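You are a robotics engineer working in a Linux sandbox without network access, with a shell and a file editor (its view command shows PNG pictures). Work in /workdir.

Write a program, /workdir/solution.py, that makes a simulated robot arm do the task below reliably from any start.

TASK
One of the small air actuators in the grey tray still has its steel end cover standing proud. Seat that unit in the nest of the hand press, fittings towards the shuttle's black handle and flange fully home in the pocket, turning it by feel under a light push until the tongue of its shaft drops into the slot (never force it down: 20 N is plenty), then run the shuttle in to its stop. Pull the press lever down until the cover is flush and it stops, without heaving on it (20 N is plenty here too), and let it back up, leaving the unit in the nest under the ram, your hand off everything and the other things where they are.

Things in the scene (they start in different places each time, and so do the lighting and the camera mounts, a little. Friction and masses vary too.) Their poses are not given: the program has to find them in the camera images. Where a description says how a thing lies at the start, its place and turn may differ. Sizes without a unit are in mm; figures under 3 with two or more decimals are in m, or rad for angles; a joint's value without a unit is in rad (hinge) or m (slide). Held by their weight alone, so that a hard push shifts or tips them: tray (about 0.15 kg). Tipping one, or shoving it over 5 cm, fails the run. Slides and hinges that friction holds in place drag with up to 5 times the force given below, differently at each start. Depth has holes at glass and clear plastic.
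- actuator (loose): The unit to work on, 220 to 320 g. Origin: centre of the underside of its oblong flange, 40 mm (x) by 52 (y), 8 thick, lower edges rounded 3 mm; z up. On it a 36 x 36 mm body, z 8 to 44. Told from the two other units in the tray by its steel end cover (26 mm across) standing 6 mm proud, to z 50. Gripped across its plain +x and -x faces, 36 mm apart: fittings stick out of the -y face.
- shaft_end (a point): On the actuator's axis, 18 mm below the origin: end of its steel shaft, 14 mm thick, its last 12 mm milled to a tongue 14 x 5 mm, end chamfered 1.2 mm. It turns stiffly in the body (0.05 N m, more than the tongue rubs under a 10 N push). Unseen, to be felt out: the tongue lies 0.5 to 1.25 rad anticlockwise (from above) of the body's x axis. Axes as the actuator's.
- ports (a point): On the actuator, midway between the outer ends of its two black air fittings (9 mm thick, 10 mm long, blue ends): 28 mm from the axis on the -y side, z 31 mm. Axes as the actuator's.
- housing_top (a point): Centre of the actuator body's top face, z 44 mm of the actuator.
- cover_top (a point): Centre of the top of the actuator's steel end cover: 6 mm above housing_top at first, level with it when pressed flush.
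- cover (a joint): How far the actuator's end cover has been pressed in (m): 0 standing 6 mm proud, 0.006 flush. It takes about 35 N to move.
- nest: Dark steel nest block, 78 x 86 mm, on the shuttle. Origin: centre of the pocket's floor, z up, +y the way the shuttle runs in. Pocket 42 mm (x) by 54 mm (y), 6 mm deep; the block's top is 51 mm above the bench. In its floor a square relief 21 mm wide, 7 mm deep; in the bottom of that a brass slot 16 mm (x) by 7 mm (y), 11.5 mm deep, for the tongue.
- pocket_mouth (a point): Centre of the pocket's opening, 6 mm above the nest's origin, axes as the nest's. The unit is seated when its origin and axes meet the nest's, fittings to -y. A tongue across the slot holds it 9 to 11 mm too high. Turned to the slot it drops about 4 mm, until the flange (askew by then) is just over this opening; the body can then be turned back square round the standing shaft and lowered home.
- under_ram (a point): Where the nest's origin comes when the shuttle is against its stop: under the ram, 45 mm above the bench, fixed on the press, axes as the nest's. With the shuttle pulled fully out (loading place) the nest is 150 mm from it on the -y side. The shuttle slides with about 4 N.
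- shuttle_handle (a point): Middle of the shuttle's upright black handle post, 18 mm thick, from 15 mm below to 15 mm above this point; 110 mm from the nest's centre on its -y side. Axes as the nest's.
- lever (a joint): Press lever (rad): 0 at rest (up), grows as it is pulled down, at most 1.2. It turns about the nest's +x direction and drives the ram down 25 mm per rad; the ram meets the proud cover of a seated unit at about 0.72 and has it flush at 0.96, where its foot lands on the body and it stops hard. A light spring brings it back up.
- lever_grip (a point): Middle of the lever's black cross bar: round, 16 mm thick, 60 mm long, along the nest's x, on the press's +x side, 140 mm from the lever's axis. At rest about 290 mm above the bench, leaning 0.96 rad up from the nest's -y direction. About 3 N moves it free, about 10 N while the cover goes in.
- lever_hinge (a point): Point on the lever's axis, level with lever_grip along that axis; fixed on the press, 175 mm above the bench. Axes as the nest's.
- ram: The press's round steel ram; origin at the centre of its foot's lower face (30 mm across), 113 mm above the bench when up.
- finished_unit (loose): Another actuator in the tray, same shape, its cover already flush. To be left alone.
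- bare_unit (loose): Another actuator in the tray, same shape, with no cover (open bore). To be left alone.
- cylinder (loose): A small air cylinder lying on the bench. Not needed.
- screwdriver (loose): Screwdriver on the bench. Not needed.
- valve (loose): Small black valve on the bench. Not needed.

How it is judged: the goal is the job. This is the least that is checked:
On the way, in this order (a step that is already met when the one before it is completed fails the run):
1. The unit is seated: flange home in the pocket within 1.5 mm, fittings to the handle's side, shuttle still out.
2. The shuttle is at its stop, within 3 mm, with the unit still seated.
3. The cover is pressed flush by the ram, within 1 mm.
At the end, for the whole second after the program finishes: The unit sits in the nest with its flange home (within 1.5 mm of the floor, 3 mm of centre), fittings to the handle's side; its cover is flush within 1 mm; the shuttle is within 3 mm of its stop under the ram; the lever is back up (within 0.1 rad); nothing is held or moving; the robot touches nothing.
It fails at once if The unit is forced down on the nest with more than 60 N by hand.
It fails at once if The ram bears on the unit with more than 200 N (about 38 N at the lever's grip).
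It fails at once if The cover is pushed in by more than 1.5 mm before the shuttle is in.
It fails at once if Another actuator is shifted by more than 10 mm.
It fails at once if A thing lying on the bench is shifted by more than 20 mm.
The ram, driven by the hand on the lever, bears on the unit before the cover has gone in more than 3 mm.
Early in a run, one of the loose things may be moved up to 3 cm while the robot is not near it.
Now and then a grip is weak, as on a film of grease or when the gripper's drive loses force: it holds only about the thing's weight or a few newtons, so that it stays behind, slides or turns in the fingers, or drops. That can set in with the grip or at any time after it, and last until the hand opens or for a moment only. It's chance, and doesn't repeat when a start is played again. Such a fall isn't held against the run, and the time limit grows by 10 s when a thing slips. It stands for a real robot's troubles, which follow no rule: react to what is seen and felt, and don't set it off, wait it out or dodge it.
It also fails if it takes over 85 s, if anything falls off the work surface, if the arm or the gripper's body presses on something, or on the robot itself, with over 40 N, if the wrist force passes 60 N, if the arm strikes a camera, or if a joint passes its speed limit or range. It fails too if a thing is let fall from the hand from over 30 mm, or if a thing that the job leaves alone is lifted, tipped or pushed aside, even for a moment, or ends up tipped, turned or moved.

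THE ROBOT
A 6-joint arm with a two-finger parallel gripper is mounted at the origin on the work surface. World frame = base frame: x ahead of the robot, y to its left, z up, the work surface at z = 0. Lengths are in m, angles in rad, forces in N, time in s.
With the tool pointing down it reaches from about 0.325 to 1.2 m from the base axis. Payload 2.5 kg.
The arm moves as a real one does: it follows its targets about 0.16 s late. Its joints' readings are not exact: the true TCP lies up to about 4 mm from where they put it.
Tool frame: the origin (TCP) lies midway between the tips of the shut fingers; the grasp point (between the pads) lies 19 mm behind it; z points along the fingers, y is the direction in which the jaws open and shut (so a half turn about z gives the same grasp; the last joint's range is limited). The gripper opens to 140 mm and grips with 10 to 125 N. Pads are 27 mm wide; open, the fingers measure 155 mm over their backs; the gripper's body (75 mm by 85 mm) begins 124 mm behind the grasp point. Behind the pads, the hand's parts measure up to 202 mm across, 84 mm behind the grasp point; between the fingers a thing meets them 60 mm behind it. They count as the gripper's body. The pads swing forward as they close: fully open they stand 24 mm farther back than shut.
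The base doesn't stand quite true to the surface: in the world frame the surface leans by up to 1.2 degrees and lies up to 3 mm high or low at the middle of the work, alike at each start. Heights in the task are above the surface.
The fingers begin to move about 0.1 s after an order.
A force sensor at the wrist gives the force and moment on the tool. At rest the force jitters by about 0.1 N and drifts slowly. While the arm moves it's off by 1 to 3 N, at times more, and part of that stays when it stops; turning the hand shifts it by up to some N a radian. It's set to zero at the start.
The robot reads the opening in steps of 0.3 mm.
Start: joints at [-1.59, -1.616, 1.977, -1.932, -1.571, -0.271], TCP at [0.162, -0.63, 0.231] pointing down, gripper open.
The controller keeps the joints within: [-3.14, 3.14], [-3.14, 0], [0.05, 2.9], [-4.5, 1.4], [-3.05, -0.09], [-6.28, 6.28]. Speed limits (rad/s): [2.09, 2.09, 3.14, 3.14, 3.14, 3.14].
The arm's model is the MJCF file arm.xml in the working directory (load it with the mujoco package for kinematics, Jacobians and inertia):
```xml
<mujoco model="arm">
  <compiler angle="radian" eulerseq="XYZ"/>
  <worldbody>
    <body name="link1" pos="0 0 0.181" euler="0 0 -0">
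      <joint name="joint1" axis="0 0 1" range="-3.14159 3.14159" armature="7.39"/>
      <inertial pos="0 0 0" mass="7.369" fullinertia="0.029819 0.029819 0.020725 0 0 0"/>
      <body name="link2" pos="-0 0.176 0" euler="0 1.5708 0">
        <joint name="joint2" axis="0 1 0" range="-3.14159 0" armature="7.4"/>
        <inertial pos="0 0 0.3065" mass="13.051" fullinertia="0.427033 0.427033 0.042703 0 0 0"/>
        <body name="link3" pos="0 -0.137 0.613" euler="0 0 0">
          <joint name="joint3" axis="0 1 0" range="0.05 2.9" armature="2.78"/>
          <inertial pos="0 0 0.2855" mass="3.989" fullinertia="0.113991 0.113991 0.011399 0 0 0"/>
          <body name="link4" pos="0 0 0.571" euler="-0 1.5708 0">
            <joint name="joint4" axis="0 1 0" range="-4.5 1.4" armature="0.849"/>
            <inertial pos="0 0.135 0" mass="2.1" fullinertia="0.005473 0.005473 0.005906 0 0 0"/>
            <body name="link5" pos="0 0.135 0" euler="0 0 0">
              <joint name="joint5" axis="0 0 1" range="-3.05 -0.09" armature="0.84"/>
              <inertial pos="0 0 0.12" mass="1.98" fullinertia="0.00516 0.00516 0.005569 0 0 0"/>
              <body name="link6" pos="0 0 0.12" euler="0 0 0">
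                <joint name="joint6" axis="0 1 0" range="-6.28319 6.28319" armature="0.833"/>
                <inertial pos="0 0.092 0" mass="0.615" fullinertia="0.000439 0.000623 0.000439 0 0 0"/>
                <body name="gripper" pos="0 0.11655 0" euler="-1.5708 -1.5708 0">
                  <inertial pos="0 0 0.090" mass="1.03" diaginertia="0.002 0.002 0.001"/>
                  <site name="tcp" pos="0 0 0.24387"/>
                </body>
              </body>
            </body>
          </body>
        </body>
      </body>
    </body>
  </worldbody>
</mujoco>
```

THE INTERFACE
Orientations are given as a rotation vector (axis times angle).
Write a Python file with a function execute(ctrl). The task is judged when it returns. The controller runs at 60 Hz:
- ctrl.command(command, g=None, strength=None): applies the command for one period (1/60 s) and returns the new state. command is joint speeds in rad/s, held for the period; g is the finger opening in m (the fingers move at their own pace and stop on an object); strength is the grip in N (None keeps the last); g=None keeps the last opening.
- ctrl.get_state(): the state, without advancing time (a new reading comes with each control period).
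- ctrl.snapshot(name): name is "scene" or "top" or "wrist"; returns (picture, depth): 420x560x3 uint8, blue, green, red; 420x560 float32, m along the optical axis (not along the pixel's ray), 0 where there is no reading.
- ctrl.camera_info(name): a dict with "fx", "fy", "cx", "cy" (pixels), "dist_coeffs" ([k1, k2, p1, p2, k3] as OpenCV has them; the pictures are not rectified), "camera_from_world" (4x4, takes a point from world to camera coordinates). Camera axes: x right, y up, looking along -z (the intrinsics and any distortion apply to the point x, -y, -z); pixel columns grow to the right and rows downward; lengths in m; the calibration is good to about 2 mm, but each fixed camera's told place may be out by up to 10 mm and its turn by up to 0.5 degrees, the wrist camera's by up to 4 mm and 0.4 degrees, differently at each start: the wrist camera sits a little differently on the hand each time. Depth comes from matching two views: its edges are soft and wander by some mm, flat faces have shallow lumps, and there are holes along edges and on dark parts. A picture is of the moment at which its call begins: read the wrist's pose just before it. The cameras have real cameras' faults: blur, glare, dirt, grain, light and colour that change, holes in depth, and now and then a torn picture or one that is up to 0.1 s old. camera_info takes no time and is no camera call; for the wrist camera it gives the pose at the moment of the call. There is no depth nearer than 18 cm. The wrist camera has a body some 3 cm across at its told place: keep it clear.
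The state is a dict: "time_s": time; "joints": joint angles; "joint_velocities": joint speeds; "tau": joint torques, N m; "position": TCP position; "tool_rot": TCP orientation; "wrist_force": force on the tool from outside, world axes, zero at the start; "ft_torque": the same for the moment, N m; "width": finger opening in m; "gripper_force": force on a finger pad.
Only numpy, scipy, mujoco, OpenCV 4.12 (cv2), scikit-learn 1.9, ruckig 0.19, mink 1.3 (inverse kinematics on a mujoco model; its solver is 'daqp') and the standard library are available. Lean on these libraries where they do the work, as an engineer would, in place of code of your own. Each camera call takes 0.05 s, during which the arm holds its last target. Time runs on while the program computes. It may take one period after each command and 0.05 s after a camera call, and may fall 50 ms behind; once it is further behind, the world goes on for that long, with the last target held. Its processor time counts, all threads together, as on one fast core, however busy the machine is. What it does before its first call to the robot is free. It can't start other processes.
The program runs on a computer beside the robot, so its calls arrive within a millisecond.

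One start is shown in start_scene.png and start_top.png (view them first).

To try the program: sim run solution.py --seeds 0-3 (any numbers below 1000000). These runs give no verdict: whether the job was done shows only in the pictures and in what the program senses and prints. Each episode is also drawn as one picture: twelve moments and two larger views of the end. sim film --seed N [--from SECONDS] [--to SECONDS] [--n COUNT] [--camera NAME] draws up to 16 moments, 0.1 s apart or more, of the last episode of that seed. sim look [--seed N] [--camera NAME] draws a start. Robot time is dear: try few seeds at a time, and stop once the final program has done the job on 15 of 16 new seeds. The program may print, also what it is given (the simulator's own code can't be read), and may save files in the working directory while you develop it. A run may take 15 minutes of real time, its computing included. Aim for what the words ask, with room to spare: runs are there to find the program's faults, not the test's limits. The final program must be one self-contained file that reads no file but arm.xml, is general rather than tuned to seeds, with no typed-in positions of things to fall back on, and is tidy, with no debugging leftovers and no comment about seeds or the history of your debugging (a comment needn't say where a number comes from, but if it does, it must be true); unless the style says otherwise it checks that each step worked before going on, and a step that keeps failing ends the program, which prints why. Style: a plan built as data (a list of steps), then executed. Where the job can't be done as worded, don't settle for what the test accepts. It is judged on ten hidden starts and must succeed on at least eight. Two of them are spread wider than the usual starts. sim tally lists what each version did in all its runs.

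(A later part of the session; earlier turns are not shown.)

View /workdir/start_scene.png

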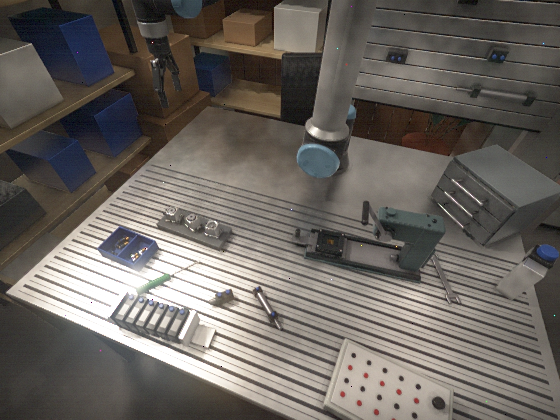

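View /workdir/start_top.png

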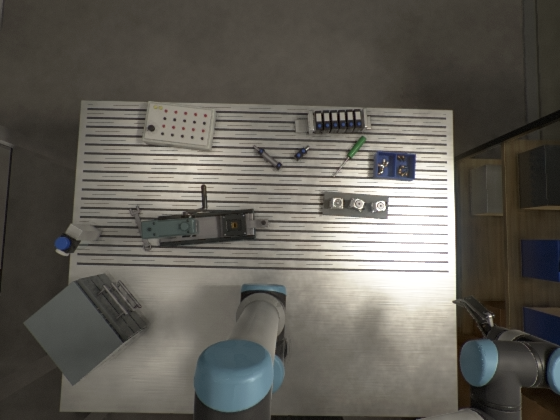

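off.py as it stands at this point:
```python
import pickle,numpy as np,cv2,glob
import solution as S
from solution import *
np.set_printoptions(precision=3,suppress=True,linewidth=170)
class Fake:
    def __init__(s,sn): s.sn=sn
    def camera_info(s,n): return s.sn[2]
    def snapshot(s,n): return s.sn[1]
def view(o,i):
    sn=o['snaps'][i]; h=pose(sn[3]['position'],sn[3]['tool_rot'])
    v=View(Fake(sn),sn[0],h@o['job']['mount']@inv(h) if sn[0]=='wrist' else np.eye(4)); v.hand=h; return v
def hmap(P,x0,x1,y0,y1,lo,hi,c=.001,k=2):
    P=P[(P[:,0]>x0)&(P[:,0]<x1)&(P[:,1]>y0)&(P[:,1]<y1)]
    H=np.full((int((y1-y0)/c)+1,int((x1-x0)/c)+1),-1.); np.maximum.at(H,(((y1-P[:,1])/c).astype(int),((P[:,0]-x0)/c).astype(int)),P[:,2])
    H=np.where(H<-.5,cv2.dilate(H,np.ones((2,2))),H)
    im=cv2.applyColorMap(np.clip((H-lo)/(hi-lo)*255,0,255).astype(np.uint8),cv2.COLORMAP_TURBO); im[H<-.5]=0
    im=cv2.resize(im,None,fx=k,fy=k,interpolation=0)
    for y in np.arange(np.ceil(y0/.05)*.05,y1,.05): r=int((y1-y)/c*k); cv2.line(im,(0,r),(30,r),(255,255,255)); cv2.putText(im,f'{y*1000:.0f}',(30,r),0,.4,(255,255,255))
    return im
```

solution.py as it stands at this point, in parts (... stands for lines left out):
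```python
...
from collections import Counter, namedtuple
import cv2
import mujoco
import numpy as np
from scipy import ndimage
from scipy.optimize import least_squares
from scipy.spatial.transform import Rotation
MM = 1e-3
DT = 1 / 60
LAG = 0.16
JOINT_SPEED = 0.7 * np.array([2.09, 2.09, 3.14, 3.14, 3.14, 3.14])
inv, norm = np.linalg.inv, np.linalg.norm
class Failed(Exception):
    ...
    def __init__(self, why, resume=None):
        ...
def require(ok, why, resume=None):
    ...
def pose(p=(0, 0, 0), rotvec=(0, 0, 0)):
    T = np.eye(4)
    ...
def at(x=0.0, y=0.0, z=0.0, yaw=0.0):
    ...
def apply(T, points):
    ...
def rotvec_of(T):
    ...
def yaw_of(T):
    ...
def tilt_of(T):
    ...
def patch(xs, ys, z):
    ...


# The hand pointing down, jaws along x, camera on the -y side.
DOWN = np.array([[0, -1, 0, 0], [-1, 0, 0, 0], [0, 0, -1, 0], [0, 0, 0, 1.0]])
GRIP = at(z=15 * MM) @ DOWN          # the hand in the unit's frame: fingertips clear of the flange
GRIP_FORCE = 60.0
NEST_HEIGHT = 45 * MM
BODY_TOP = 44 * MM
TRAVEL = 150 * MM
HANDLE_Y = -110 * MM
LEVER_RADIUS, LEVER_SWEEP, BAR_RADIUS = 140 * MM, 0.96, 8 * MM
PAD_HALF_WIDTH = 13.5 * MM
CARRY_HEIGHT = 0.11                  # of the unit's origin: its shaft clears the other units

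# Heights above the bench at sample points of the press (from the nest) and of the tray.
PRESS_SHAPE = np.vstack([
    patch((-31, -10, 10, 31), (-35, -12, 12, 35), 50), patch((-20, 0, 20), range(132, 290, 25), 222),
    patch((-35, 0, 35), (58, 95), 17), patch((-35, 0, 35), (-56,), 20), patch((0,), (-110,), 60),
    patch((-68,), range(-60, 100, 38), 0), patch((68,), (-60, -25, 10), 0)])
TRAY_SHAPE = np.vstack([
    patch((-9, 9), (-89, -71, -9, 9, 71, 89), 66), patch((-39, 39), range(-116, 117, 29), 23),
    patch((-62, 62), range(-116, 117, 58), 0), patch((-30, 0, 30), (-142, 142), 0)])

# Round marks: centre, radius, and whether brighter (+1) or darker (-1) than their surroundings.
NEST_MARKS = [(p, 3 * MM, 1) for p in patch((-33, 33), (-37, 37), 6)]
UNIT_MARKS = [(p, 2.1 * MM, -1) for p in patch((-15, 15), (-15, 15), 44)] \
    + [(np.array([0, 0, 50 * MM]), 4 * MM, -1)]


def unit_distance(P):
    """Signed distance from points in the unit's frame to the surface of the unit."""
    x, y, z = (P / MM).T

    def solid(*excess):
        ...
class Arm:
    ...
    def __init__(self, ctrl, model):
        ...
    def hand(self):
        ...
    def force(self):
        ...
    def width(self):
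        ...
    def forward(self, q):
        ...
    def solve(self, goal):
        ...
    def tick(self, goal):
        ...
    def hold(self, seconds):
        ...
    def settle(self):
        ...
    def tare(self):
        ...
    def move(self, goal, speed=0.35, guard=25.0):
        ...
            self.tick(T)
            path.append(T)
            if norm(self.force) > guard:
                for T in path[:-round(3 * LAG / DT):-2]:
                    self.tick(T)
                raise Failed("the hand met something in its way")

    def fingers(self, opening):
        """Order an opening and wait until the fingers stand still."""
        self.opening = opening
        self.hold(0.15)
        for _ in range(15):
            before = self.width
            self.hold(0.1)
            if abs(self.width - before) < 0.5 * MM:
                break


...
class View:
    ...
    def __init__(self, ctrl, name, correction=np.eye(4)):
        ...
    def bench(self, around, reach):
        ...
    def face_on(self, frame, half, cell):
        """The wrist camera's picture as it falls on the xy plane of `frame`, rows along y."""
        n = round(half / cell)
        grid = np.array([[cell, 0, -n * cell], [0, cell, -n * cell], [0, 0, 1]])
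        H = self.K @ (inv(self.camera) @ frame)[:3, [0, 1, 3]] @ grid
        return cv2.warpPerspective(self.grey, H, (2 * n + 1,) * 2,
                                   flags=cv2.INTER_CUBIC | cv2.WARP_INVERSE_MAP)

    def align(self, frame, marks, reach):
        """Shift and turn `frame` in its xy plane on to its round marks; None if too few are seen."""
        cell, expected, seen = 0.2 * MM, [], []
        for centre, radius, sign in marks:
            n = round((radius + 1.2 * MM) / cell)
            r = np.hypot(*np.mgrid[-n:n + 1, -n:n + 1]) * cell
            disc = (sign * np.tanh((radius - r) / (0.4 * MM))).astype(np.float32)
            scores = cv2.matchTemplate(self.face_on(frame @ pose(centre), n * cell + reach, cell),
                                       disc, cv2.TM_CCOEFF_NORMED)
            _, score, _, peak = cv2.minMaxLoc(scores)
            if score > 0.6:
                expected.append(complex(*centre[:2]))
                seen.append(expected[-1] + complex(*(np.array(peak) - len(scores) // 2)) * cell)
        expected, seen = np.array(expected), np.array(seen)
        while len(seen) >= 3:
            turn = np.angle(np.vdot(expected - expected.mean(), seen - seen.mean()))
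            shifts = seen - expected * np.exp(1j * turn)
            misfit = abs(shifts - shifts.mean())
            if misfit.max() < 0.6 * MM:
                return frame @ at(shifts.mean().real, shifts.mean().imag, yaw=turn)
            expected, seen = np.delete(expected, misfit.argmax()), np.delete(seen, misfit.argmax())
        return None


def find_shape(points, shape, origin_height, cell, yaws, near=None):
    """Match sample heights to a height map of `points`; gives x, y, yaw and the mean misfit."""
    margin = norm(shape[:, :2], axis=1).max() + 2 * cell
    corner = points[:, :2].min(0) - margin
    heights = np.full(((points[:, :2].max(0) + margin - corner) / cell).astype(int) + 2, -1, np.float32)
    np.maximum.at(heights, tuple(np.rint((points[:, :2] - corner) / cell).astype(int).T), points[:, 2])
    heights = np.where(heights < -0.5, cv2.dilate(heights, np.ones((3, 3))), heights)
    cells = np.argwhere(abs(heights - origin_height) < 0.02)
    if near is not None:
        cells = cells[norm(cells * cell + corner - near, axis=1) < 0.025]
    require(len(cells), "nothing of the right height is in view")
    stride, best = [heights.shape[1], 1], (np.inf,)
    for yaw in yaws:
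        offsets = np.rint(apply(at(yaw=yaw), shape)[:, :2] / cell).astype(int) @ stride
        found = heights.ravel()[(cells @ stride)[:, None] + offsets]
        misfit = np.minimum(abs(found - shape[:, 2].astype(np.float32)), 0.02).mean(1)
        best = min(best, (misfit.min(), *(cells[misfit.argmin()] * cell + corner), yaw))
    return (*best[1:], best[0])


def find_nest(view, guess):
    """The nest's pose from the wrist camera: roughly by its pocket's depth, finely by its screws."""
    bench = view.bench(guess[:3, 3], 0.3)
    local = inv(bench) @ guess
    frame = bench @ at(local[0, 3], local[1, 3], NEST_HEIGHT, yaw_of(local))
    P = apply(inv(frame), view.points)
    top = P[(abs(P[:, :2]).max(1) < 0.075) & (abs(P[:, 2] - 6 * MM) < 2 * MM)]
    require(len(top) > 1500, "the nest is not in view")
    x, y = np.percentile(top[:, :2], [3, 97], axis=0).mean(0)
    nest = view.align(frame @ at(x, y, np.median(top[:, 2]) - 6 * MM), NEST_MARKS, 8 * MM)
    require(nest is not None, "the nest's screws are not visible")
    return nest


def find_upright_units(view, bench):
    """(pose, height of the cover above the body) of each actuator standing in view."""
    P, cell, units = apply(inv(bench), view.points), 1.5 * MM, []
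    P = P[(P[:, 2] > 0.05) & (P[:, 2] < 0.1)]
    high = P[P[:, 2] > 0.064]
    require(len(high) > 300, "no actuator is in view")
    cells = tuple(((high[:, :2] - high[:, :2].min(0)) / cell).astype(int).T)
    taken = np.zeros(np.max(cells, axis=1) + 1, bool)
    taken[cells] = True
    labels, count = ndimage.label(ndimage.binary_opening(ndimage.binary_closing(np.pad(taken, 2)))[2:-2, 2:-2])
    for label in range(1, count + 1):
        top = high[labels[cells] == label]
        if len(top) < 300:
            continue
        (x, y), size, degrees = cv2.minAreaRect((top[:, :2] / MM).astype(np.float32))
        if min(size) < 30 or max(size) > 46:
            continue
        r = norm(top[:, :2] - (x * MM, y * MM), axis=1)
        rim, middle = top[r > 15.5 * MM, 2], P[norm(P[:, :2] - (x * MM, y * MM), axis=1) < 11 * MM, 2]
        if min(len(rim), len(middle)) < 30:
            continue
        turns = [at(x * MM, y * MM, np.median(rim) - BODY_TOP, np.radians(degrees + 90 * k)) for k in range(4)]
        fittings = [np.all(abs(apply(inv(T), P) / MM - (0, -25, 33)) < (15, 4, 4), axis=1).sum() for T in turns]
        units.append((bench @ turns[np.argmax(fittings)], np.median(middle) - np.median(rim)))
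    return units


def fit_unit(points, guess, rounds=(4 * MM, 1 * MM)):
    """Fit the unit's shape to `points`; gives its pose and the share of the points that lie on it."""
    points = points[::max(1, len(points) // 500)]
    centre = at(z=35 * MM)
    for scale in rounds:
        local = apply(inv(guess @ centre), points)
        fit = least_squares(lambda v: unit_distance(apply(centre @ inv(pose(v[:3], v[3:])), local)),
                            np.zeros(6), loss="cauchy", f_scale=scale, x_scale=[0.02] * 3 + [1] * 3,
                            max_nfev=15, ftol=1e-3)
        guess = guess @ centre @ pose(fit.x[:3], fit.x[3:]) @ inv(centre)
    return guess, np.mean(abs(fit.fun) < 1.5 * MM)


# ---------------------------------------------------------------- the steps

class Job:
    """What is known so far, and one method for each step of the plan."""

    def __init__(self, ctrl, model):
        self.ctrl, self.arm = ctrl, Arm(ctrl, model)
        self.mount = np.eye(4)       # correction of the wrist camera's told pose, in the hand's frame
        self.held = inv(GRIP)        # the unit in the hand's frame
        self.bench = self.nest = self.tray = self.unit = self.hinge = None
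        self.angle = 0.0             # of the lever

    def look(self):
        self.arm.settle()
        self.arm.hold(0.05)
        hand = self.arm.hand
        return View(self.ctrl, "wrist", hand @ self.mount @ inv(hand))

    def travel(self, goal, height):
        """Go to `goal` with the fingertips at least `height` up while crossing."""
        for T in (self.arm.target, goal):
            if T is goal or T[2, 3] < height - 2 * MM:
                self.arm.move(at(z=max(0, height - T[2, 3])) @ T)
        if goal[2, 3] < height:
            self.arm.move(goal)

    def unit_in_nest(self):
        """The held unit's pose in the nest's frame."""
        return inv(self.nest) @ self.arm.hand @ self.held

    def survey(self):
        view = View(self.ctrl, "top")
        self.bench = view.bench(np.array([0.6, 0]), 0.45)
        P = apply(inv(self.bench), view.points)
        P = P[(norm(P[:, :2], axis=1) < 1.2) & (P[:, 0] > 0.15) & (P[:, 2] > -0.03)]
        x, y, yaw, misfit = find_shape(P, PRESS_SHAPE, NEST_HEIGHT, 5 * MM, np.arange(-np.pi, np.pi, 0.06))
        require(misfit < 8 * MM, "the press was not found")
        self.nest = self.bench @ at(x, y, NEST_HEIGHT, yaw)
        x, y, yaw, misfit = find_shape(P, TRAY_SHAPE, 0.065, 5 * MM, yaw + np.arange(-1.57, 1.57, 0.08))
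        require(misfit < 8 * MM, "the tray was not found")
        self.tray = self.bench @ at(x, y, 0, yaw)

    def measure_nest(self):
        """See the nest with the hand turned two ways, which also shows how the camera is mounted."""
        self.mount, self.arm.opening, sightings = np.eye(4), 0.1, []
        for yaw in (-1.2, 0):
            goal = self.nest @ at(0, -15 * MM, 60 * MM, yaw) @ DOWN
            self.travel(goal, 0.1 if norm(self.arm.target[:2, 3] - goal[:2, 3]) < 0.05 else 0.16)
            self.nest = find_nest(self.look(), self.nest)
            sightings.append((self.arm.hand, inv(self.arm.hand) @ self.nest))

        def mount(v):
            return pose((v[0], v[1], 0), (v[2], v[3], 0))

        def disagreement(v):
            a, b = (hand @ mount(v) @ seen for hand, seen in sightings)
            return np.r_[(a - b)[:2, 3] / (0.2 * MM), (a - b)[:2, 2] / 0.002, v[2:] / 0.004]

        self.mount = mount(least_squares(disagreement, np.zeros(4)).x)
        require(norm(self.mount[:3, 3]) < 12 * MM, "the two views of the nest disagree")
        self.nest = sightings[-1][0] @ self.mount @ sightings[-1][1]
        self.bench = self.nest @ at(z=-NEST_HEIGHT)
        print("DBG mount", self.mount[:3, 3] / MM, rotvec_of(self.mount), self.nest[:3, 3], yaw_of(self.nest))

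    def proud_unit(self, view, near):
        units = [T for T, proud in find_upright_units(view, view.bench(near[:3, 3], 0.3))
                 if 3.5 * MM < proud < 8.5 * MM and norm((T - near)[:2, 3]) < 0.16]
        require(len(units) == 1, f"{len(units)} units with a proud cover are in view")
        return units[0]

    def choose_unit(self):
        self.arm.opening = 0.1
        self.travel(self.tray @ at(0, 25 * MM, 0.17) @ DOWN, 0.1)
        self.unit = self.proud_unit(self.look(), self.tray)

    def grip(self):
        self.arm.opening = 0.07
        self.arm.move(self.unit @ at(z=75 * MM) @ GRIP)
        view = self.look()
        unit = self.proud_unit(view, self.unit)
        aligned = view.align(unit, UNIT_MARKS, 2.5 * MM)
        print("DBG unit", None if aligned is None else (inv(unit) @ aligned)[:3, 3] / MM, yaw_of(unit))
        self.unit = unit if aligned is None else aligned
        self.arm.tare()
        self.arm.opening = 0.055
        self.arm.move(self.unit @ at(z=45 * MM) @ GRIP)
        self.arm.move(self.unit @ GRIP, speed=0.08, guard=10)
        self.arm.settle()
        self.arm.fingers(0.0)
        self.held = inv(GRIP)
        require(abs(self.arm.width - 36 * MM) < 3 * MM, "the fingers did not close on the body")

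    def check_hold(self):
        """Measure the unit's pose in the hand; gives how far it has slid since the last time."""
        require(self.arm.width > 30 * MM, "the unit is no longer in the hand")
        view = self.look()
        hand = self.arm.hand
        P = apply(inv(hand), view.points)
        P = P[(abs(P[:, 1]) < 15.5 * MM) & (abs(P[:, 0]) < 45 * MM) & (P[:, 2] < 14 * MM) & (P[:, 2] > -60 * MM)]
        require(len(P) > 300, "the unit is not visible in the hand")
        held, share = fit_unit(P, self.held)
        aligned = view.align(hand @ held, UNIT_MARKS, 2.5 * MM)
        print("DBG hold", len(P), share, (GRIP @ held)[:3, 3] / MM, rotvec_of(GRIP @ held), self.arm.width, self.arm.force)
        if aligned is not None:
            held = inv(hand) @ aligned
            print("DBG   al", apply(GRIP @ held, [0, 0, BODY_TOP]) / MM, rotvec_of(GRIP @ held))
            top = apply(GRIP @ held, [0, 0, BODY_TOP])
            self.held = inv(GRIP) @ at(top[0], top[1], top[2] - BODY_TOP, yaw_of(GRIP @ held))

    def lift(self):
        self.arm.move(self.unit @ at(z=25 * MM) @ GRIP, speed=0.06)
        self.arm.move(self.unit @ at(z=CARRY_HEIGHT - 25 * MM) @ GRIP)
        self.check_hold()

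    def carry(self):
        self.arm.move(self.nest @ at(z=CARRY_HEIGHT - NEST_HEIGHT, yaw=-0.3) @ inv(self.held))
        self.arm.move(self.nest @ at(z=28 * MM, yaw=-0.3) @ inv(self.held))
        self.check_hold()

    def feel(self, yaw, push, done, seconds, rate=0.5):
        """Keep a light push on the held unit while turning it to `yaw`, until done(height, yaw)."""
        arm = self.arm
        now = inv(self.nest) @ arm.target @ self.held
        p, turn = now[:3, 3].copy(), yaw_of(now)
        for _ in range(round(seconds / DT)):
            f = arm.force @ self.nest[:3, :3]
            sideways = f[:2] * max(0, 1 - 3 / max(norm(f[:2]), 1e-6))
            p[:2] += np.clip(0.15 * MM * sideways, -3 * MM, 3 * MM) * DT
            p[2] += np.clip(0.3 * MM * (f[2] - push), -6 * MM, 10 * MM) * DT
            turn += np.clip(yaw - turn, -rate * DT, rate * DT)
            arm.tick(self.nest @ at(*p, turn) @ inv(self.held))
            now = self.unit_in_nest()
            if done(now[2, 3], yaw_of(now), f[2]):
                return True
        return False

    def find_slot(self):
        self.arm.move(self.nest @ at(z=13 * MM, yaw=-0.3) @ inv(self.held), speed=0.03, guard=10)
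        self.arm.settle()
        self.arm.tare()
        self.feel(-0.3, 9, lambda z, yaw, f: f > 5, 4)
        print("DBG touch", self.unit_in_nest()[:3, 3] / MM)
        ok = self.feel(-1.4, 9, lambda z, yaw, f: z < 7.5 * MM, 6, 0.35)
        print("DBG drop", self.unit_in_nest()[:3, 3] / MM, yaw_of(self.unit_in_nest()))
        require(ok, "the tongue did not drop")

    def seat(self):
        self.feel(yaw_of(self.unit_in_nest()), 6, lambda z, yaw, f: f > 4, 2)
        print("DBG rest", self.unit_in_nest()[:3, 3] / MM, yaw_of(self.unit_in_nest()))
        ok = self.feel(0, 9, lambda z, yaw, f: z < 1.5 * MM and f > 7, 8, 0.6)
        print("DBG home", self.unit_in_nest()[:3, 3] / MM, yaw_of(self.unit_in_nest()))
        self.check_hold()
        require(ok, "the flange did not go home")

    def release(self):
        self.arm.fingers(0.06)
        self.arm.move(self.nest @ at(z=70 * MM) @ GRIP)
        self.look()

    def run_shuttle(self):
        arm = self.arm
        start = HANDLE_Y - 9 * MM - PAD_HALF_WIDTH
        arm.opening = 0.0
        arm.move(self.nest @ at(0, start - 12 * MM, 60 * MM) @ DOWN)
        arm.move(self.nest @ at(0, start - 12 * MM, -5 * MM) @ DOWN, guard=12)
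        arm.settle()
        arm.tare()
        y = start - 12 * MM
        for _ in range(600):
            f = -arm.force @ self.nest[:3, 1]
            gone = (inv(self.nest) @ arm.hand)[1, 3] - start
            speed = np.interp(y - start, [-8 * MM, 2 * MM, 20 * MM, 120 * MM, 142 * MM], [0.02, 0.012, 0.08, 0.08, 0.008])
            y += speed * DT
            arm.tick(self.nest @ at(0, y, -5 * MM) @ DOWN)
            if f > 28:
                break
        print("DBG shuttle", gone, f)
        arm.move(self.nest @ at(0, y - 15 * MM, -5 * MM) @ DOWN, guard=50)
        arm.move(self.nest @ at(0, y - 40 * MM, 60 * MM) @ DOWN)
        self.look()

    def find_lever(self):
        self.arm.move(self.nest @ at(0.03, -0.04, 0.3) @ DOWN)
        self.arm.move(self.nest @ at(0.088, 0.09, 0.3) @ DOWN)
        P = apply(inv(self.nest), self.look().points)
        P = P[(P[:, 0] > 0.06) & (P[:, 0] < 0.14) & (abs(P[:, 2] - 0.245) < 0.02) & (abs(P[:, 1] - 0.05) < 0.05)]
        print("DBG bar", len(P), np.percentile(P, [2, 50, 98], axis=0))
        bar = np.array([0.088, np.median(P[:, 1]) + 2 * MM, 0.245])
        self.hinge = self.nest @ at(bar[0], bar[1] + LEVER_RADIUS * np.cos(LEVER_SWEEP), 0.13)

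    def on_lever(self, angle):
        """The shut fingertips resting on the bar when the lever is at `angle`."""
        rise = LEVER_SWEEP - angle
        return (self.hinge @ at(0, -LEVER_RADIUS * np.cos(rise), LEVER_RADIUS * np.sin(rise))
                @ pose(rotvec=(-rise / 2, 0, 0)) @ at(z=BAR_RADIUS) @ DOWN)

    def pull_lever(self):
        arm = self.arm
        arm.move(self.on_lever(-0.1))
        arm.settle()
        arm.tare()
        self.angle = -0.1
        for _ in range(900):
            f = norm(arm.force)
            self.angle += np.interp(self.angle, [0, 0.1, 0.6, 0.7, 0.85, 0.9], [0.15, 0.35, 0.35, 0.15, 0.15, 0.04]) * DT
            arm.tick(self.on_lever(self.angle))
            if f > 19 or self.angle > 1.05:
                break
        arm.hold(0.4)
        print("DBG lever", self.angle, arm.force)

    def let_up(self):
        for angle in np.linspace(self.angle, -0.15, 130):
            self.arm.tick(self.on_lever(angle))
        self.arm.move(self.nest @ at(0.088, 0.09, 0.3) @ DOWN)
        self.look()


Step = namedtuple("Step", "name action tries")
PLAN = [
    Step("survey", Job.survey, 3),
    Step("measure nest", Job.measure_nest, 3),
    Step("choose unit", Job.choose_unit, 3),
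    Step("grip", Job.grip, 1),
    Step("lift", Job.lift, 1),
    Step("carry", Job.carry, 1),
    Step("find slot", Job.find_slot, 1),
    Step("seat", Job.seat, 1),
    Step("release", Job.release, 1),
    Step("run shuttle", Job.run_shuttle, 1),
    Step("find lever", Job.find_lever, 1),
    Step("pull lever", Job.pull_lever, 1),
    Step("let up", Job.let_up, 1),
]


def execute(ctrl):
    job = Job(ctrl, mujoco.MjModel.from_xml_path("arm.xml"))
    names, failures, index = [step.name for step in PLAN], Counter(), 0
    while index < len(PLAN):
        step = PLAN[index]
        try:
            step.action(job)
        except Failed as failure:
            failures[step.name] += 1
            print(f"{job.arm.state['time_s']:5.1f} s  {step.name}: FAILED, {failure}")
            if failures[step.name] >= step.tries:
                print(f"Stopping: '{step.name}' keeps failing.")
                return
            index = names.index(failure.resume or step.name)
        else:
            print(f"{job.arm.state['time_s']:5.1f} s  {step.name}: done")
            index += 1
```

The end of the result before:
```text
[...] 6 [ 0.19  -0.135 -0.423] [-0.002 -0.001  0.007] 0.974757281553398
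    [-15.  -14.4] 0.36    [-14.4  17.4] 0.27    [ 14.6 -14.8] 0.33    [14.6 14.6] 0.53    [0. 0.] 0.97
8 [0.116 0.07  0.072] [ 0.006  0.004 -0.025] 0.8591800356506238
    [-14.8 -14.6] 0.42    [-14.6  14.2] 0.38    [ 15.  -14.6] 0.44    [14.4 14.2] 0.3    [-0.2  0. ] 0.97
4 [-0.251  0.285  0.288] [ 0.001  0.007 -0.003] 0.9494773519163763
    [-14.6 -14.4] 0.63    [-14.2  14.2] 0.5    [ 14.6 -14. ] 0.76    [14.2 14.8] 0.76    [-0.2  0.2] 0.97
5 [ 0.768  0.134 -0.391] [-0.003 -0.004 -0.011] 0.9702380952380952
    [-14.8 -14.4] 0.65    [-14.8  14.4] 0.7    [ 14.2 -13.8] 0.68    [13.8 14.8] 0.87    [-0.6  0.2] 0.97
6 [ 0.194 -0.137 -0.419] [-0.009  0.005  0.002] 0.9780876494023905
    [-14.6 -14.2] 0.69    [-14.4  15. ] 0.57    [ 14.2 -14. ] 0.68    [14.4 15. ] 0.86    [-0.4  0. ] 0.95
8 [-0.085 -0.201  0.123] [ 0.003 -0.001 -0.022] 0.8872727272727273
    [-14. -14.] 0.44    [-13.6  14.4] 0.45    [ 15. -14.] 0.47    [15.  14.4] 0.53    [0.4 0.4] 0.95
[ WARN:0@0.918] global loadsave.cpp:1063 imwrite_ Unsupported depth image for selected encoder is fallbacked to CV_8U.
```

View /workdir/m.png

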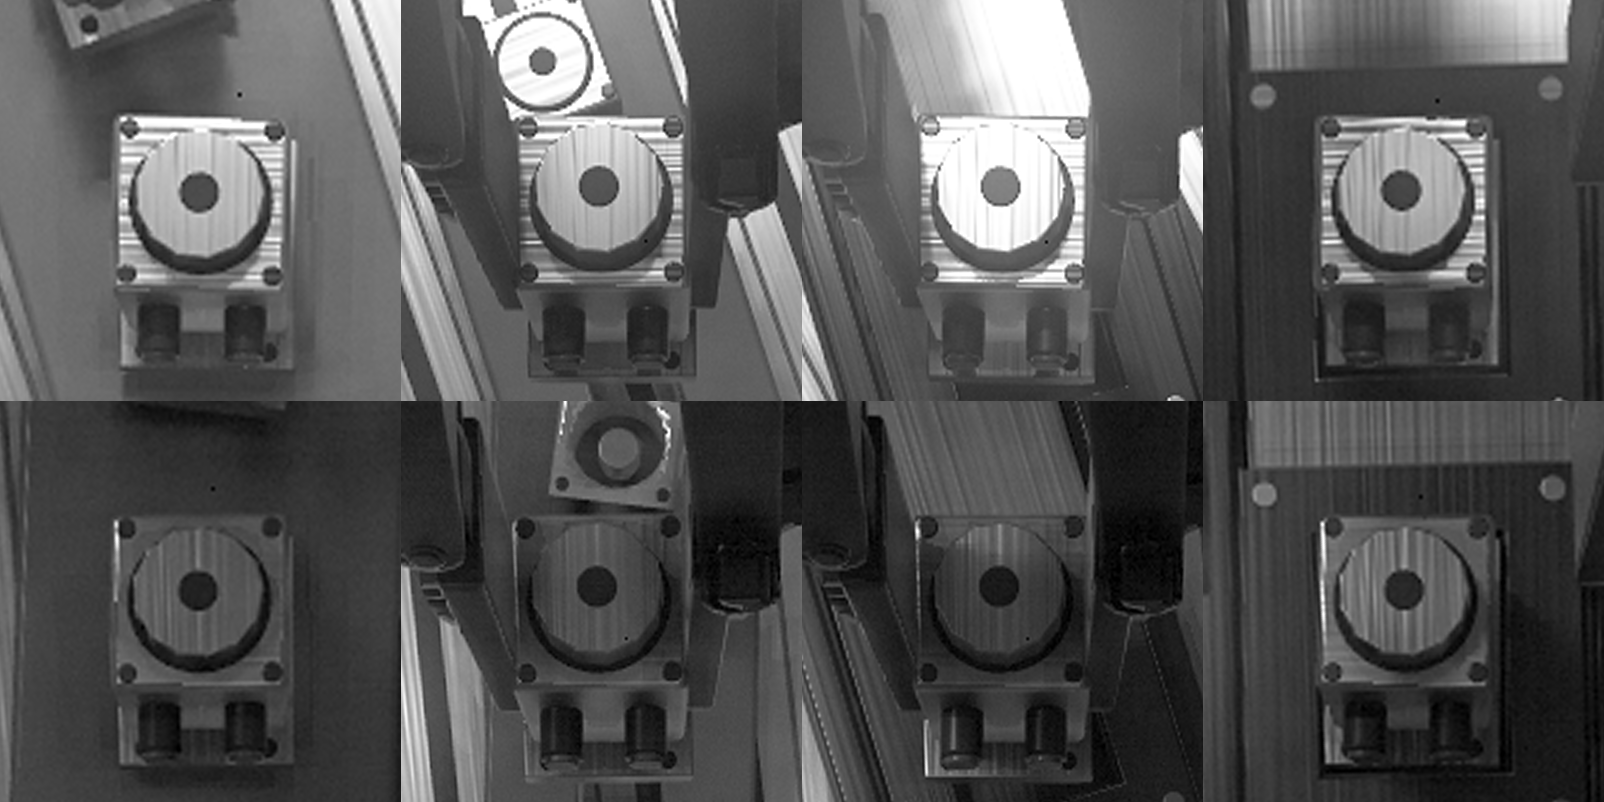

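```bash
cd /workdir; python - <<'E'
src=open('solution.py').read()
head=src[:src.index('# ---------------------------------------------------------------- the steps')]
head=head.replace('''CARRY_HEIGHT = 0.11                  # of the unit's origin: its shaft clears the other units
''','''CARRY_HEIGHT = 0.125                 # of the unit's origin: clears the other units even if it slides
RAIL_LENGTH = 210 * MM               # from the front end of the shuttle's rails to under the ram
PUSH = 9.0                           # the light push on the unit, N
''')
head=head.replace('''# Round marks: centre, radius, and whether brighter (+1) or darker (-1) than their surroundings.
NEST_MARKS = [(p, 3 * MM, 1) for p in patch((-33, 33), (-37, 37), 6)]
UNIT_MARKS = [(p, 2.1 * MM, -1) for p in patch((-15, 15), (-15, 15), 44)] \\
    + [(np.array([0, 0, 50 * MM]), 4 * MM, -1)]
''','''NEST_SCREWS = patch((-33, 33), (-37, 37), 6)
''')
a=head.index('    def align(self'); b=head.index('def find_shape')
head=head[:a]+'''    def disc(self, frame, radius, sign, reach):
        """The xy offset from `frame` of a bright (sign 1) or dark (-1) disc; None if there is none."""
        cell = 0.2 * MM
        n = round((radius + 1.2 * MM) / cell)
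        r = np.hypot(*np.mgrid[-n:n + 1, -n:n + 1]) * cell
        disc = (sign * np.tanh((radius - r) / (0.4 * MM))).astype(np.float32)
        scores = cv2.matchTemplate(self.face_on(frame, n * cell + reach, cell), disc, cv2.TM_CCOEFF_NORMED)
        _, score, _, peak = cv2.minMaxLoc(scores)
        return (np.array(peak) - len(scores) // 2) * cell if score > 0.65 else None

    def near(self, frame, low, high):
        """The points within a box (corners in mm) of `frame`, in that frame."""
        P = apply(inv(frame), self.points)
        return P[np.all((P > np.multiply(low, MM)) & (P < np.multiply(high, MM)), axis=1)]


'''+head[b:]
head=head.replace('def find_shape(points, shape, origin_height, cell, yaws, near=None):','def find_shape(points, shape, origin_height, yaws, cell=5 * MM):').replace('''    if near is not None:
        cells = cells[norm(cells * cell + corner - near, axis=1) < 0.025]
''','')
a=head.index('def find_nest'); b=head.index('def find_upright_units')
head=head[:a]+'''def find_nest(view, guess):
    """The nest's pose from the wrist camera: roughly by its top face's depth, finely by its screws."""
    bench = view.bench(guess[:3, 3], 0.3)
    local = inv(bench) @ guess
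    frame = bench @ at(local[0, 3], local[1, 3], NEST_HEIGHT, yaw_of(local))
    top = view.near(frame, (-70, -75, 4), (70, 75, 8))
    require(len(top) > 1500, "the nest is not in view")
    (x, y), _, degrees = cv2.minAreaRect((top[inliers(top), :2] / MM).astype(np.float32))
    frame = frame @ at(x * MM, y * MM, np.median(top[:, 2]) - 6 * MM, np.radians((degrees + 45) % 90 - 45))
    offsets = [(screw[:2], view.disc(frame @ pose(screw), 3 * MM, 1, 7 * MM)) for screw in NEST_SCREWS]
    pairs = np.array([(complex(*p), complex(*(p + offset))) for p, offset in offsets if offset is not None])
    while len(pairs) >= 3:
        expected, seen = pairs.T
        turn = np.angle(np.vdot(expected - expected.mean(), seen - seen.mean()))
        shifts = seen - expected * np.exp(1j * turn)
        misfit = abs(shifts - shifts.mean())
        if misfit.max() < 0.7 * MM:
            return frame @ at(shifts.mean().real, shifts.mean().imag, yaw=turn)
        pairs = np.delete(pairs, misfit.argmax(), axis=0)
    raise Failed("the nest's screws are not visible")


def find_travel(view, nest):
    """How far the shuttle is from its stop, from where the rails beside it end."""
    P = view.near(nest, (-52, -125, -50), (52, -45, -16))
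    P = P[abs(P[:, 0]) > 44 * MM]
    require(len(P) > 200, "the shuttle's rails are not in view")
    P = P[np.argsort(-P[:, 1])]
    on_rail = np.where(P[:, 2] > -23.5 * MM, 1, -1)
    return RAIL_LENGTH + P[np.cumsum(on_rail).argmax(), 1]


def find_bar(view, frame):
    """The middle of the lever's cross bar at rest, in the frame of the nest under the ram."""
    P = view.near(frame, (62, -125, 225), (135, -40, 265))
    require(len(P) > 200, "the lever's bar is not at its resting place")
    fit = least_squares(lambda c: norm(P[:, 1:] - c, axis=1) - BAR_RADIUS,
                        np.median(P[:, 1:], axis=0) - (0, 6 * MM), loss="cauchy", f_scale=0.5 * MM)
    return np.r_[np.percentile(P[:, 0], 98) - 30 * MM, fit.x]


def clusters(points, cell):
    """A label for each point: points in touching cells of the xy plane share one; strays get 0."""
    cells = tuple(((points[:, :2] - points[:, :2].min(0)) / cell).astype(int).T + 2)
    taken = np.zeros(np.max(cells, axis=1) + 3, bool)
    taken[cells] = True
    return ndimage.label(ndimage.binary_opening(ndimage.binary_closing(taken)))[0][cells]


def inliers(points):
    """Which points belong to the largest cluster."""
    labels = clusters(points, 1.5 * MM)
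    return labels == np.bincount(labels).argmax()


'''+head[b:]
a=head.index('    P, cell, units = apply'); b=head.index('        if len(top) < 300:')
head=head[:a]+'''    P, units = view.near(bench, (-2000, -2000, 50), (2000, 2000, 100)), []
    high = P[P[:, 2] > 0.064]
    labels = clusters(high, 1.5 * MM) if len(high) else np.zeros(1, int)
    for label in range(1, labels.max() + 1):
        top = high[labels == label]
'''+head[b:]
head=head.rstrip()+'''


def refine_unit(view, points, guess):
    """The unit's pose by its shape in depth, then centred on the dark dot of its cover."""
    require(len(points) > 300, "the unit is not in view")
    unit, share = fit_unit(points, guess)
    require(share > 0.6, "what is in view does not have the unit's shape")
    dot = view.disc(unit @ at(z=COVER_TOP), 4 * MM, -1, 2.5 * MM)
    print("DBG fit", round(share, 2), None if dot is None else dot / MM)
    return unit if dot is None else unit @ at(*dot)


def upright(T, frame, yaw=None):
    """The unit's pose T stood square to `frame` about the top of its cover."""
    local = inv(frame) @ T
    return frame @ at(*apply(local, (0, 0, COVER_TOP)), yaw_of(local) if yaw is None else yaw) @ at(z=-COVER_TOP)


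'''
head=head.replace('BODY_TOP = 44 * MM\n','BODY_TOP, COVER_TOP = 44 * MM, 50 * MM\n')
head=head.replace('''    def fingers(self''','''    def probe(self, direction, distance, speed, limit):
        """Creep along `direction` until the force against it reaches `limit`; says whether it did."""
        start = self.target
        for s in np.arange(0, distance, speed * DT):
            self.tick(pose(direction * s) @ start)
            if -self.force @ direction > limit:
                self.tick(pose(direction * (s - speed * LAG / 2)) @ start)
                return True
        return False

    def fingers(self''')
steps='''# ---------------------------------------------------------------- the steps

class Job:
    """What is known so far, and one method for each step of the plan."""

    def __init__(self, ctrl, model):
        self.ctrl, self.arm = ctrl, Arm(ctrl, model)
        self.mount = np.eye(4)       # correction of the wrist camera's told pose, in the hand's frame
        self.held = inv(GRIP)        # the unit in the hand's frame
        self.bench = self.tray = self.nest = self.under_ram = self.hinge = None
        self.unit = None             # where the unit was last seen, out of the hand
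        self.home = None             # its place in the tray
        self.first_yaw = -0.3        # where the search for the slot begins
        self.angle = 0.0             # of the lever

    # Helpers

    def look(self):
        self.arm.settle()
        self.arm.hold(0.05)
        hand = self.arm.hand
        return View(self.ctrl, "wrist", hand @ self.mount @ inv(hand))

    def observe(self, measure):
        """Apply `measure` to a wrist view, taking new pictures if one is spoilt."""
        for _ in range(2):
            try:
                return measure(self.look())
            except Failed as failure:
                print("DBG again", failure)
                continue
        return measure(self.look())

    def travel(self, goal, height):
        """Go to `goal` with the fingertips at least `height` up while crossing."""
        if self.arm.target[2, 3] < height - 2 * MM:
            self.arm.move(at(z=height - self.arm.target[2, 3]) @ self.arm.target)
        self.arm.move(at(z=max(0, height - goal[2, 3])) @ goal)
        if goal[2, 3] < height:
            self.arm.move(goal)

    def unit_in_nest(self):
        """The held unit's pose in the nest's frame."""
        return inv(self.nest) @ self.arm.hand @ self.held

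    def check_hold(self):
        """Measure anew how the unit sits in the hand; gives how far it has slid."""
        def measure(view):
            require(self.arm.width > 15 * MM, "the unit has left the hand", "choose unit")
            hand = self.arm.hand
            P = apply(hand, view.near(hand, (-45, -15.5, -50), (45, 15.5, 30)))
            P = P[apply(inv(self.bench), P)[:, 2] > NEST_HEIGHT + 12 * MM]
            top = apply(inv(hand @ self.held), P)[:, 2]
            require(len(top) > 300, "the unit is not to be seen in the hand")
            return refine_unit(view, P, hand @ self.held @ at(z=np.percentile(top, 95) - COVER_TOP))

        unit, frame = self.observe(measure), self.arm.hand @ inv(GRIP)
        print("DBG hold", (inv(frame) @ unit)[:3, 3] / MM, rotvec_of(inv(frame) @ unit), self.arm.width, self.arm.force)
        if norm(rotvec_of(inv(frame) @ unit)) < 0.04:
            unit = upright(unit, frame, yaw=0)
        before, self.held = self.held, inv(self.arm.hand) @ unit
        return norm((self.held - before)[:3, 3])

    def feel(self, yaw, rate, done, seconds):
        """Keep a light push on the held unit, yielding sideways, while turning it to `yaw`.

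        Ends when done(height in the nest, yaw, push) holds, and says whether it did.
        """
        arm = self.arm
        ordered = inv(self.nest) @ arm.target @ self.held
        p, turn = ordered[:3, 3].copy(), yaw_of(ordered)
        for _ in range(round(seconds / DT)):
            require(arm.width > 15 * MM, "the unit has left the hand", "choose unit")
            f = arm.force @ self.nest[:3, :3]
            sideways = f[:2] * max(0, 1 - 3 / max(norm(f[:2]), 1e-6))
            p[:2] += np.clip(0.2 * MM * sideways, -3 * MM, 3 * MM) * DT
            p[2] += np.clip(0.35 * MM * (f[2] - PUSH), -4 * MM, 10 * MM) * DT
            turn += np.clip(yaw - turn, -rate * DT, rate * DT)
            arm.tick(self.nest @ at(*p, turn) @ inv(self.held))
            now = self.unit_in_nest()
            if done(now[2, 3], yaw_of(now), f[2]):
                return True
        return False

    def slide_shuttle(self, distance):
        """Push the handle with the shut fingers along the rails, towards a stop `distance` away."""
        arm, sign = self.arm, np.sign(distance)
        along = sign * self.nest[:3, 1]
        contact = self.nest @ at(0, HANDLE_Y - sign * (9 * MM + PAD_HALF_WIDTH), -3 * MM) @ DOWN
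        arm.opening = 0.0
        self.travel(pose(-along * 7 * MM + (0, 0, 45 * MM)) @ contact, 0.1)
        arm.fingers(0.0)
        arm.move(pose(-along * 7 * MM) @ contact, guard=12)
        arm.settle()
        arm.tare()
        s, end, forces = -7 * MM, abs(distance), []
        while s < end - 5 * MM:
            s += DT * min(0.07, 0.012 + 3 * max(0, s - 3 * MM), 0.005 + 3 * max(0, end - 6 * MM - s))
            arm.tick(pose(along * s) @ contact)
            forces.append(-arm.force @ along)
            if forces[-1] > 32:
                break
        drag = np.median(forces[len(forces) // 2:])
        stopped = arm.probe(along, 14 * MM, 5 * MM, min(drag + 6, 30))
        moved = (arm.hand - contact)[:3, 3] @ along
        print("DBG shuttle", distance, moved, drag)
        arm.move(pose(along * (moved - 8 * MM)) @ contact, guard=np.inf)
        arm.move(pose(along * (moved - 8 * MM) + (0, 0, 55 * MM)) @ contact)
        self.nest = pose(along * moved) @ self.nest
        require(stopped and abs(moved - end) < 5 * MM, "the shuttle did not reach its stop")

    def on_lever(self, angle):
        """The shut fingertips lying on the bar when the lever is at `angle`."""
        rise = LEVER_SWEEP - angle
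        return (self.hinge @ at(0, -LEVER_RADIUS * np.cos(rise), LEVER_RADIUS * np.sin(rise))
                @ pose(rotvec=(-rise / 2, 0, 0)) @ at(0, BAR_RADIUS * rise / 2 - 2 * MM, BAR_RADIUS) @ DOWN)

    def see_bar(self):
        """Look down on the lever's bar from above the press."""
        self.arm.opening = 0.0
        if self.arm.target[2, 3] < 0.25:
            self.arm.move(self.under_ram @ at(0, -0.19, 0.13) @ DOWN)
            self.arm.move(self.under_ram @ at(0.03, -0.19, 0.29) @ DOWN)
        self.arm.move(self.under_ram @ at(0.088, -0.055, 0.29) @ DOWN)
        return self.observe(lambda view: find_bar(view, self.under_ram))

    # Steps

    def survey(self):
        view = View(self.ctrl, "top")
        self.bench = view.bench(np.array([0.6, 0]), 0.45)
        P = view.near(self.bench, (150, -900, -30), (1200, 900, 2000))
        x, y, yaw, misfit = find_shape(P, PRESS_SHAPE, NEST_HEIGHT, np.arange(-np.pi, np.pi, 0.06))
        require(misfit < 8 * MM, "the press was not found")
        print("DBG survey", x, y, yaw, misfit)
        self.nest = self.bench @ at(x, y, NEST_HEIGHT, yaw)
        x, y, yaw, misfit = find_shape(P, TRAY_SHAPE, 0.065, yaw + np.arange(-1.57, 1.57, 0.08))
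        require(misfit < 8 * MM, "the tray was not found")
        print("DBG survey", x, y, yaw, misfit)
        self.tray = self.bench @ at(x, y, 0, yaw)

    def measure_nest(self):
        """See the nest with the hand turned two ways, which also shows how the camera is mounted."""
        self.mount, self.arm.opening, sightings = np.eye(4), 0.1, []
        for yaw in (-1.2, 0):
            goal = self.nest @ at(0, -20 * MM, 60 * MM, yaw) @ DOWN
            self.travel(goal, 0.1 if norm((self.arm.target - goal)[:2, 3]) < 0.1 else 0.16)
            view, self.nest = self.observe(lambda view: (view, find_nest(view, self.nest)))
            sightings.append((self.arm.hand, inv(self.arm.hand) @ self.nest))
        travel = find_travel(view, self.nest)

        def mount(v):
            return pose((v[0], v[1], 0), (v[2], v[3], 0))

        def disagreement(v):
            a, b = (hand @ mount(v) @ seen for hand, seen in sightings)
            return np.r_[(a - b)[:2, 3] / (0.2 * MM), (a - b)[:2, 2] / 0.002, v[2:] / 0.004]

        self.mount = mount(least_squares(disagreement, np.zeros(4)).x)
        print("DBG mount", self.mount[:3, 3] / MM, rotvec_of(self.mount), travel)
        require(norm(self.mount[:3, 3]) < 12 * MM, "the two views of the nest disagree")
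        require(0.08 < travel < TRAVEL + 5 * MM, "the shuttle is not out")
        self.nest = sightings[-1][0] @ self.mount @ sightings[-1][1]
        self.bench, self.under_ram = self.nest @ at(z=-NEST_HEIGHT), self.nest @ at(y=travel)

    def proud_unit(self, view, near):
        bench = view.bench(near[:3, 3], 0.3)
        units = [T for T, proud in find_upright_units(view, bench)
                 if 3.5 * MM < proud < 8.5 * MM and norm((T - near)[:2, 3]) < 0.16]
        require(len(units) == 1, f"{len(units)} units with a proud cover are in view")
        P = apply(units[0], view.near(units[0], (-25, -33, 12), (25, 30, 56)))
        return upright(refine_unit(view, P, units[0]), bench)

    def choose_unit(self):
        self.arm.opening = 0.1
        self.travel(self.tray @ at(0, 25 * MM, 0.17) @ DOWN, 0.1)
        self.unit = self.observe(lambda view: self.proud_unit(view, self.tray))

    def grip(self):
        arm = self.arm
        arm.opening = 0.07
        self.travel(self.unit @ at(z=75 * MM) @ GRIP, 0.1)
        self.home = self.unit = self.observe(lambda view: self.proud_unit(view, self.unit))
        arm.tare()
        arm.opening = 0.055
        arm.move(self.unit @ at(z=42 * MM) @ GRIP)
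        arm.move(self.unit @ GRIP, speed=0.07, guard=10)
        arm.settle()
        arm.fingers(0.0)
        self.held = inv(GRIP)
        require(abs(arm.width - 35 * MM) < 4 * MM, "the fingers did not close on the body")

    def lift(self):
        self.arm.move(self.unit @ at(z=CARRY_HEIGHT - (inv(self.bench) @ self.unit)[2, 3]) @ GRIP, speed=0.1)
        require(self.check_hold() < 3 * MM, "the unit slides in the fingers", "set down")

    def set_down(self):
        """Put the unit back in its place in the tray, so as to grip it afresh."""
        arm = self.arm
        self.travel(self.home @ at(z=30 * MM) @ inv(self.held), (self.bench @ at(z=CARRY_HEIGHT) @ GRIP)[2, 3])
        self.check_hold()
        arm.tare()
        arm.move(self.home @ at(z=3 * MM) @ inv(self.held), speed=0.04, guard=10)
        arm.probe(-self.home[:3, 2], 7 * MM, 5 * MM, 6)
        arm.fingers(0.06)
        self.unit = self.home

    def carry(self):
        self.arm.move(self.nest @ at(z=CARRY_HEIGHT - NEST_HEIGHT, yaw=self.first_yaw) @ inv(self.held))
        self.arm.move(self.nest @ at(z=40 * MM, yaw=self.first_yaw) @ inv(self.held))
        self.check_hold()
        require(self.arm.width > 31 * MM and tilt_of(GRIP @ self.held) < 0.08,
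                "the unit has turned in the fingers", "set down")

    def lower(self):
        """Bring the tongue down into the relief until it rests on something."""
        arm = self.arm
        arm.move(self.nest @ at(z=21 * MM, yaw=self.first_yaw) @ inv(self.held))
        arm.settle()
        arm.tare()
        arm.move(self.nest @ at(z=12.5 * MM, yaw=self.first_yaw) @ inv(self.held), speed=0.012, guard=8)
        self.feel(self.first_yaw, 0.4, lambda z, yaw, push: push > 5 or z < 7 * MM, 4)
        print("DBG touch", self.unit_in_nest()[:3, 3] / MM)

    def find_slot(self):
        for end in (-1.4, 0.1, -1.4):
            self.feel(end, 0.35, lambda z, yaw, push: z < 7.5 * MM or abs(yaw - end) < 0.01, 6)
            self.feel(yaw_of(self.unit_in_nest()), 0.35, lambda z, yaw, push: push > 5, 3)
            print("DBG drop", self.unit_in_nest()[:3, 3] / MM, yaw_of(self.unit_in_nest()))
            slid = self.check_hold()
            if self.unit_in_nest()[2, 3] < 7.5 * MM:
                return
            require(slid < 1.5 * MM, "the fingers slid down the unit")
        raise Failed("the tongue did not drop into the slot", "lift")

    def seat(self):
        self.feel(0, 0.6, lambda z, yaw, push: z < 1.5 * MM and abs(yaw) < 0.02 and push > 7, 7)
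        print("DBG home", self.unit_in_nest()[:3, 3] / MM, yaw_of(self.unit_in_nest()))
        self.check_hold()
        require(self.unit_in_nest()[2, 3] < 1 * MM, "the flange did not go home")

    def release(self):
        def measure(view):
            nest = find_nest(view, self.nest)
            P = apply(nest, view.near(nest, (-25, -33, 12), (25, 30, 70)))
            return nest, refine_unit(view, P, nest)

        self.arm.fingers(0.06)
        self.arm.move(at(z=50 * MM) @ self.arm.target)
        self.arm.opening = 0.1
        self.arm.move(self.nest @ at(0, -5 * MM, 70 * MM) @ DOWN)
        self.nest, self.unit = self.observe(measure)
        seat = inv(self.nest) @ self.unit
        print("DBG seated", seat[:3, 3] / MM, rotvec_of(seat))
        require(seat[2, 3] < 1.2 * MM and norm(seat[:2, 3]) < 3 * MM and norm(rotvec_of(seat)) < 0.1,
                "the unit is not seated", "grip")

    def run_shuttle(self):
        self.slide_shuttle((inv(self.nest) @ self.under_ram)[1, 3])

    def find_lever(self):
        bar = self.see_bar()
        print("DBG bar", bar / MM)
        self.hinge = self.under_ram @ pose(bar) @ at(0, LEVER_RADIUS * np.cos(LEVER_SWEEP),
                                                     -LEVER_RADIUS * np.sin(LEVER_SWEEP))

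    def pull_lever(self):
        arm, forces = self.arm, []
        self.angle = -0.05
        arm.move(self.on_lever(self.angle))
        arm.settle()
        arm.tare()
        stopped = False
        while self.angle < LEVER_SWEEP + 0.08 and not stopped:
            self.angle += DT * np.interp(self.angle, [0, 0.08, 0.6, 0.68, 0.86, 0.91],
                                         [0.12, 0.4, 0.4, 0.12, 0.12, 0.03])
            arm.tick(self.on_lever(self.angle))
            force = arm.force @ arm.hand[:3, :3]
            self.hinge = pose(0.4 * MM * DT * arm.hand[:3, :2] @ force[:2]) @ self.hinge
            forces.append(-force[2])
            limit = 22 if self.angle < 0.91 else np.clip(np.median(forces[-90:]) + 4, 14, 22)
            stopped = np.mean(forces[-3:]) > limit
        self.angle -= 0.002
        for _ in range(15):
            arm.tick(self.on_lever(self.angle))
        print("DBG lever", self.angle, np.median(forces[-90:]), arm.force)
        reached = self.angle
        for u in np.linspace(0, 1, 130):
            arm.tick(self.on_lever(reached - (reached + 0.1) * u * u * (3 - 2 * u)))
        require(stopped and reached > LEVER_SWEEP - 0.06, "the lever did not come to its hard stop")

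    def inspect(self):
        bar = self.see_bar()
        print("DBG bar", bar / MM)
        self.arm.opening = 0.1
        self.arm.move(self.under_ram @ at(0, -0.2, 0.29) @ DOWN)
        self.arm.move(self.under_ram @ pose((0, -0.09, 0.075), (0.45, 0, 0)) @ DOWN)
        view = self.look()
        P = view.near(self.under_ram, (-17, -17, 38), (17, 17, 56))
        r = norm(P[:, :2], axis=1)
        block = view.near(self.under_ram, (-36, -40, 3), (36, -30, 9))
        print("DBG end", len(P), np.median(P[r < 10 * MM, 2]) / MM, np.median(P[r > 16 * MM, 2]) / MM, np.median(block[:, 2]) / MM)


# ---------------------------------------------------------------- the plan

# then: the step that follows (the next in the list by default); retry: where to go on a failure.
Step = namedtuple("Step", "name action tries retry then", defaults=(None, None))
PLAN = [
    Step("survey", Job.survey, 4),
    Step("measure nest", Job.measure_nest, 3),
    Step("choose unit", Job.choose_unit, 2),
    Step("grip", Job.grip, 3),
    Step("lift", Job.lift, 4, retry="set down"),
    Step("carry", Job.carry, 3, retry="set down"),
    Step("lower", Job.lower, 3),
    Step("find slot", Job.find_slot, 3),
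    Step("seat", Job.seat, 3),
    Step("release", Job.release, 2),
    Step("run shuttle", Job.run_shuttle, 2),
    Step("find lever", Job.find_lever, 2),
    Step("pull lever", Job.pull_lever, 2),
    Step("inspect", Job.inspect, 2, then="finished"),
    Step("set down", Job.set_down, 2, then="grip"),
]


def execute(ctrl):
    job = Job(ctrl, mujoco.MjModel.from_xml_path("arm.xml"))
    names, failures = [step.name for step in PLAN], Counter()
    name = names[0]
    while name != "finished":
        step = PLAN[names.index(name)]
        try:
            step.action(job)
        except Failed as failure:
            print(f"{job.arm.state['time_s']:5.1f} s  {name}: failed, {failure}")
            failures[name] += 1
            if failures[name] >= step.tries:
                print(f"Stopped: '{name}' keeps failing.")
                return
            name = failure.resume or step.retry or name
        else:
            print(f"{job.arm.state['time_s']:5.1f} s  {name}: done")
            name = step.then or names[names.index(name) + 1]
'''
open('solution.py','w').write(head+steps)
E
python -c "
from off import *
for f in('d/r524_153.pk','d/r628_62.pk'):
    o=pickle.load(open(f,'rb'));N=o['job']['nest']
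    for i in (1,2,8):
        v=view(o,i)
        try: n=find_nest(v,N@at(.008,-.01,0,.05)); print((inv(N)@n)[:3,3]*1000,yaw_of(inv(N)@n),find_travel(v,n))
        except Failed as e: print(i,e)
    if len(o['snaps'])>10: print(find_bar(view(o,10),N@at(y=.1373)))
"
```

```text
[-0.017 -0.057  0.039] -0.0011634618163541782 0.13740956314948988
[-0.042 -0.001  0.   ] 0.00035935281030656166 0.13808277663448038
[-0.195  0.077  0.088] 0.0017353938406329734 0.13823991001404162
[ 0.087 -0.079  0.244]
[-0.055 -0.087  0.025] -0.000699529778219984 0.1324485514699564
[-0.022  0.052  0.   ] 0.0004064810224899474 0.13296073709479
[0.051 0.122 0.113] -0.0003210059891507071 0.13248938415120548
```

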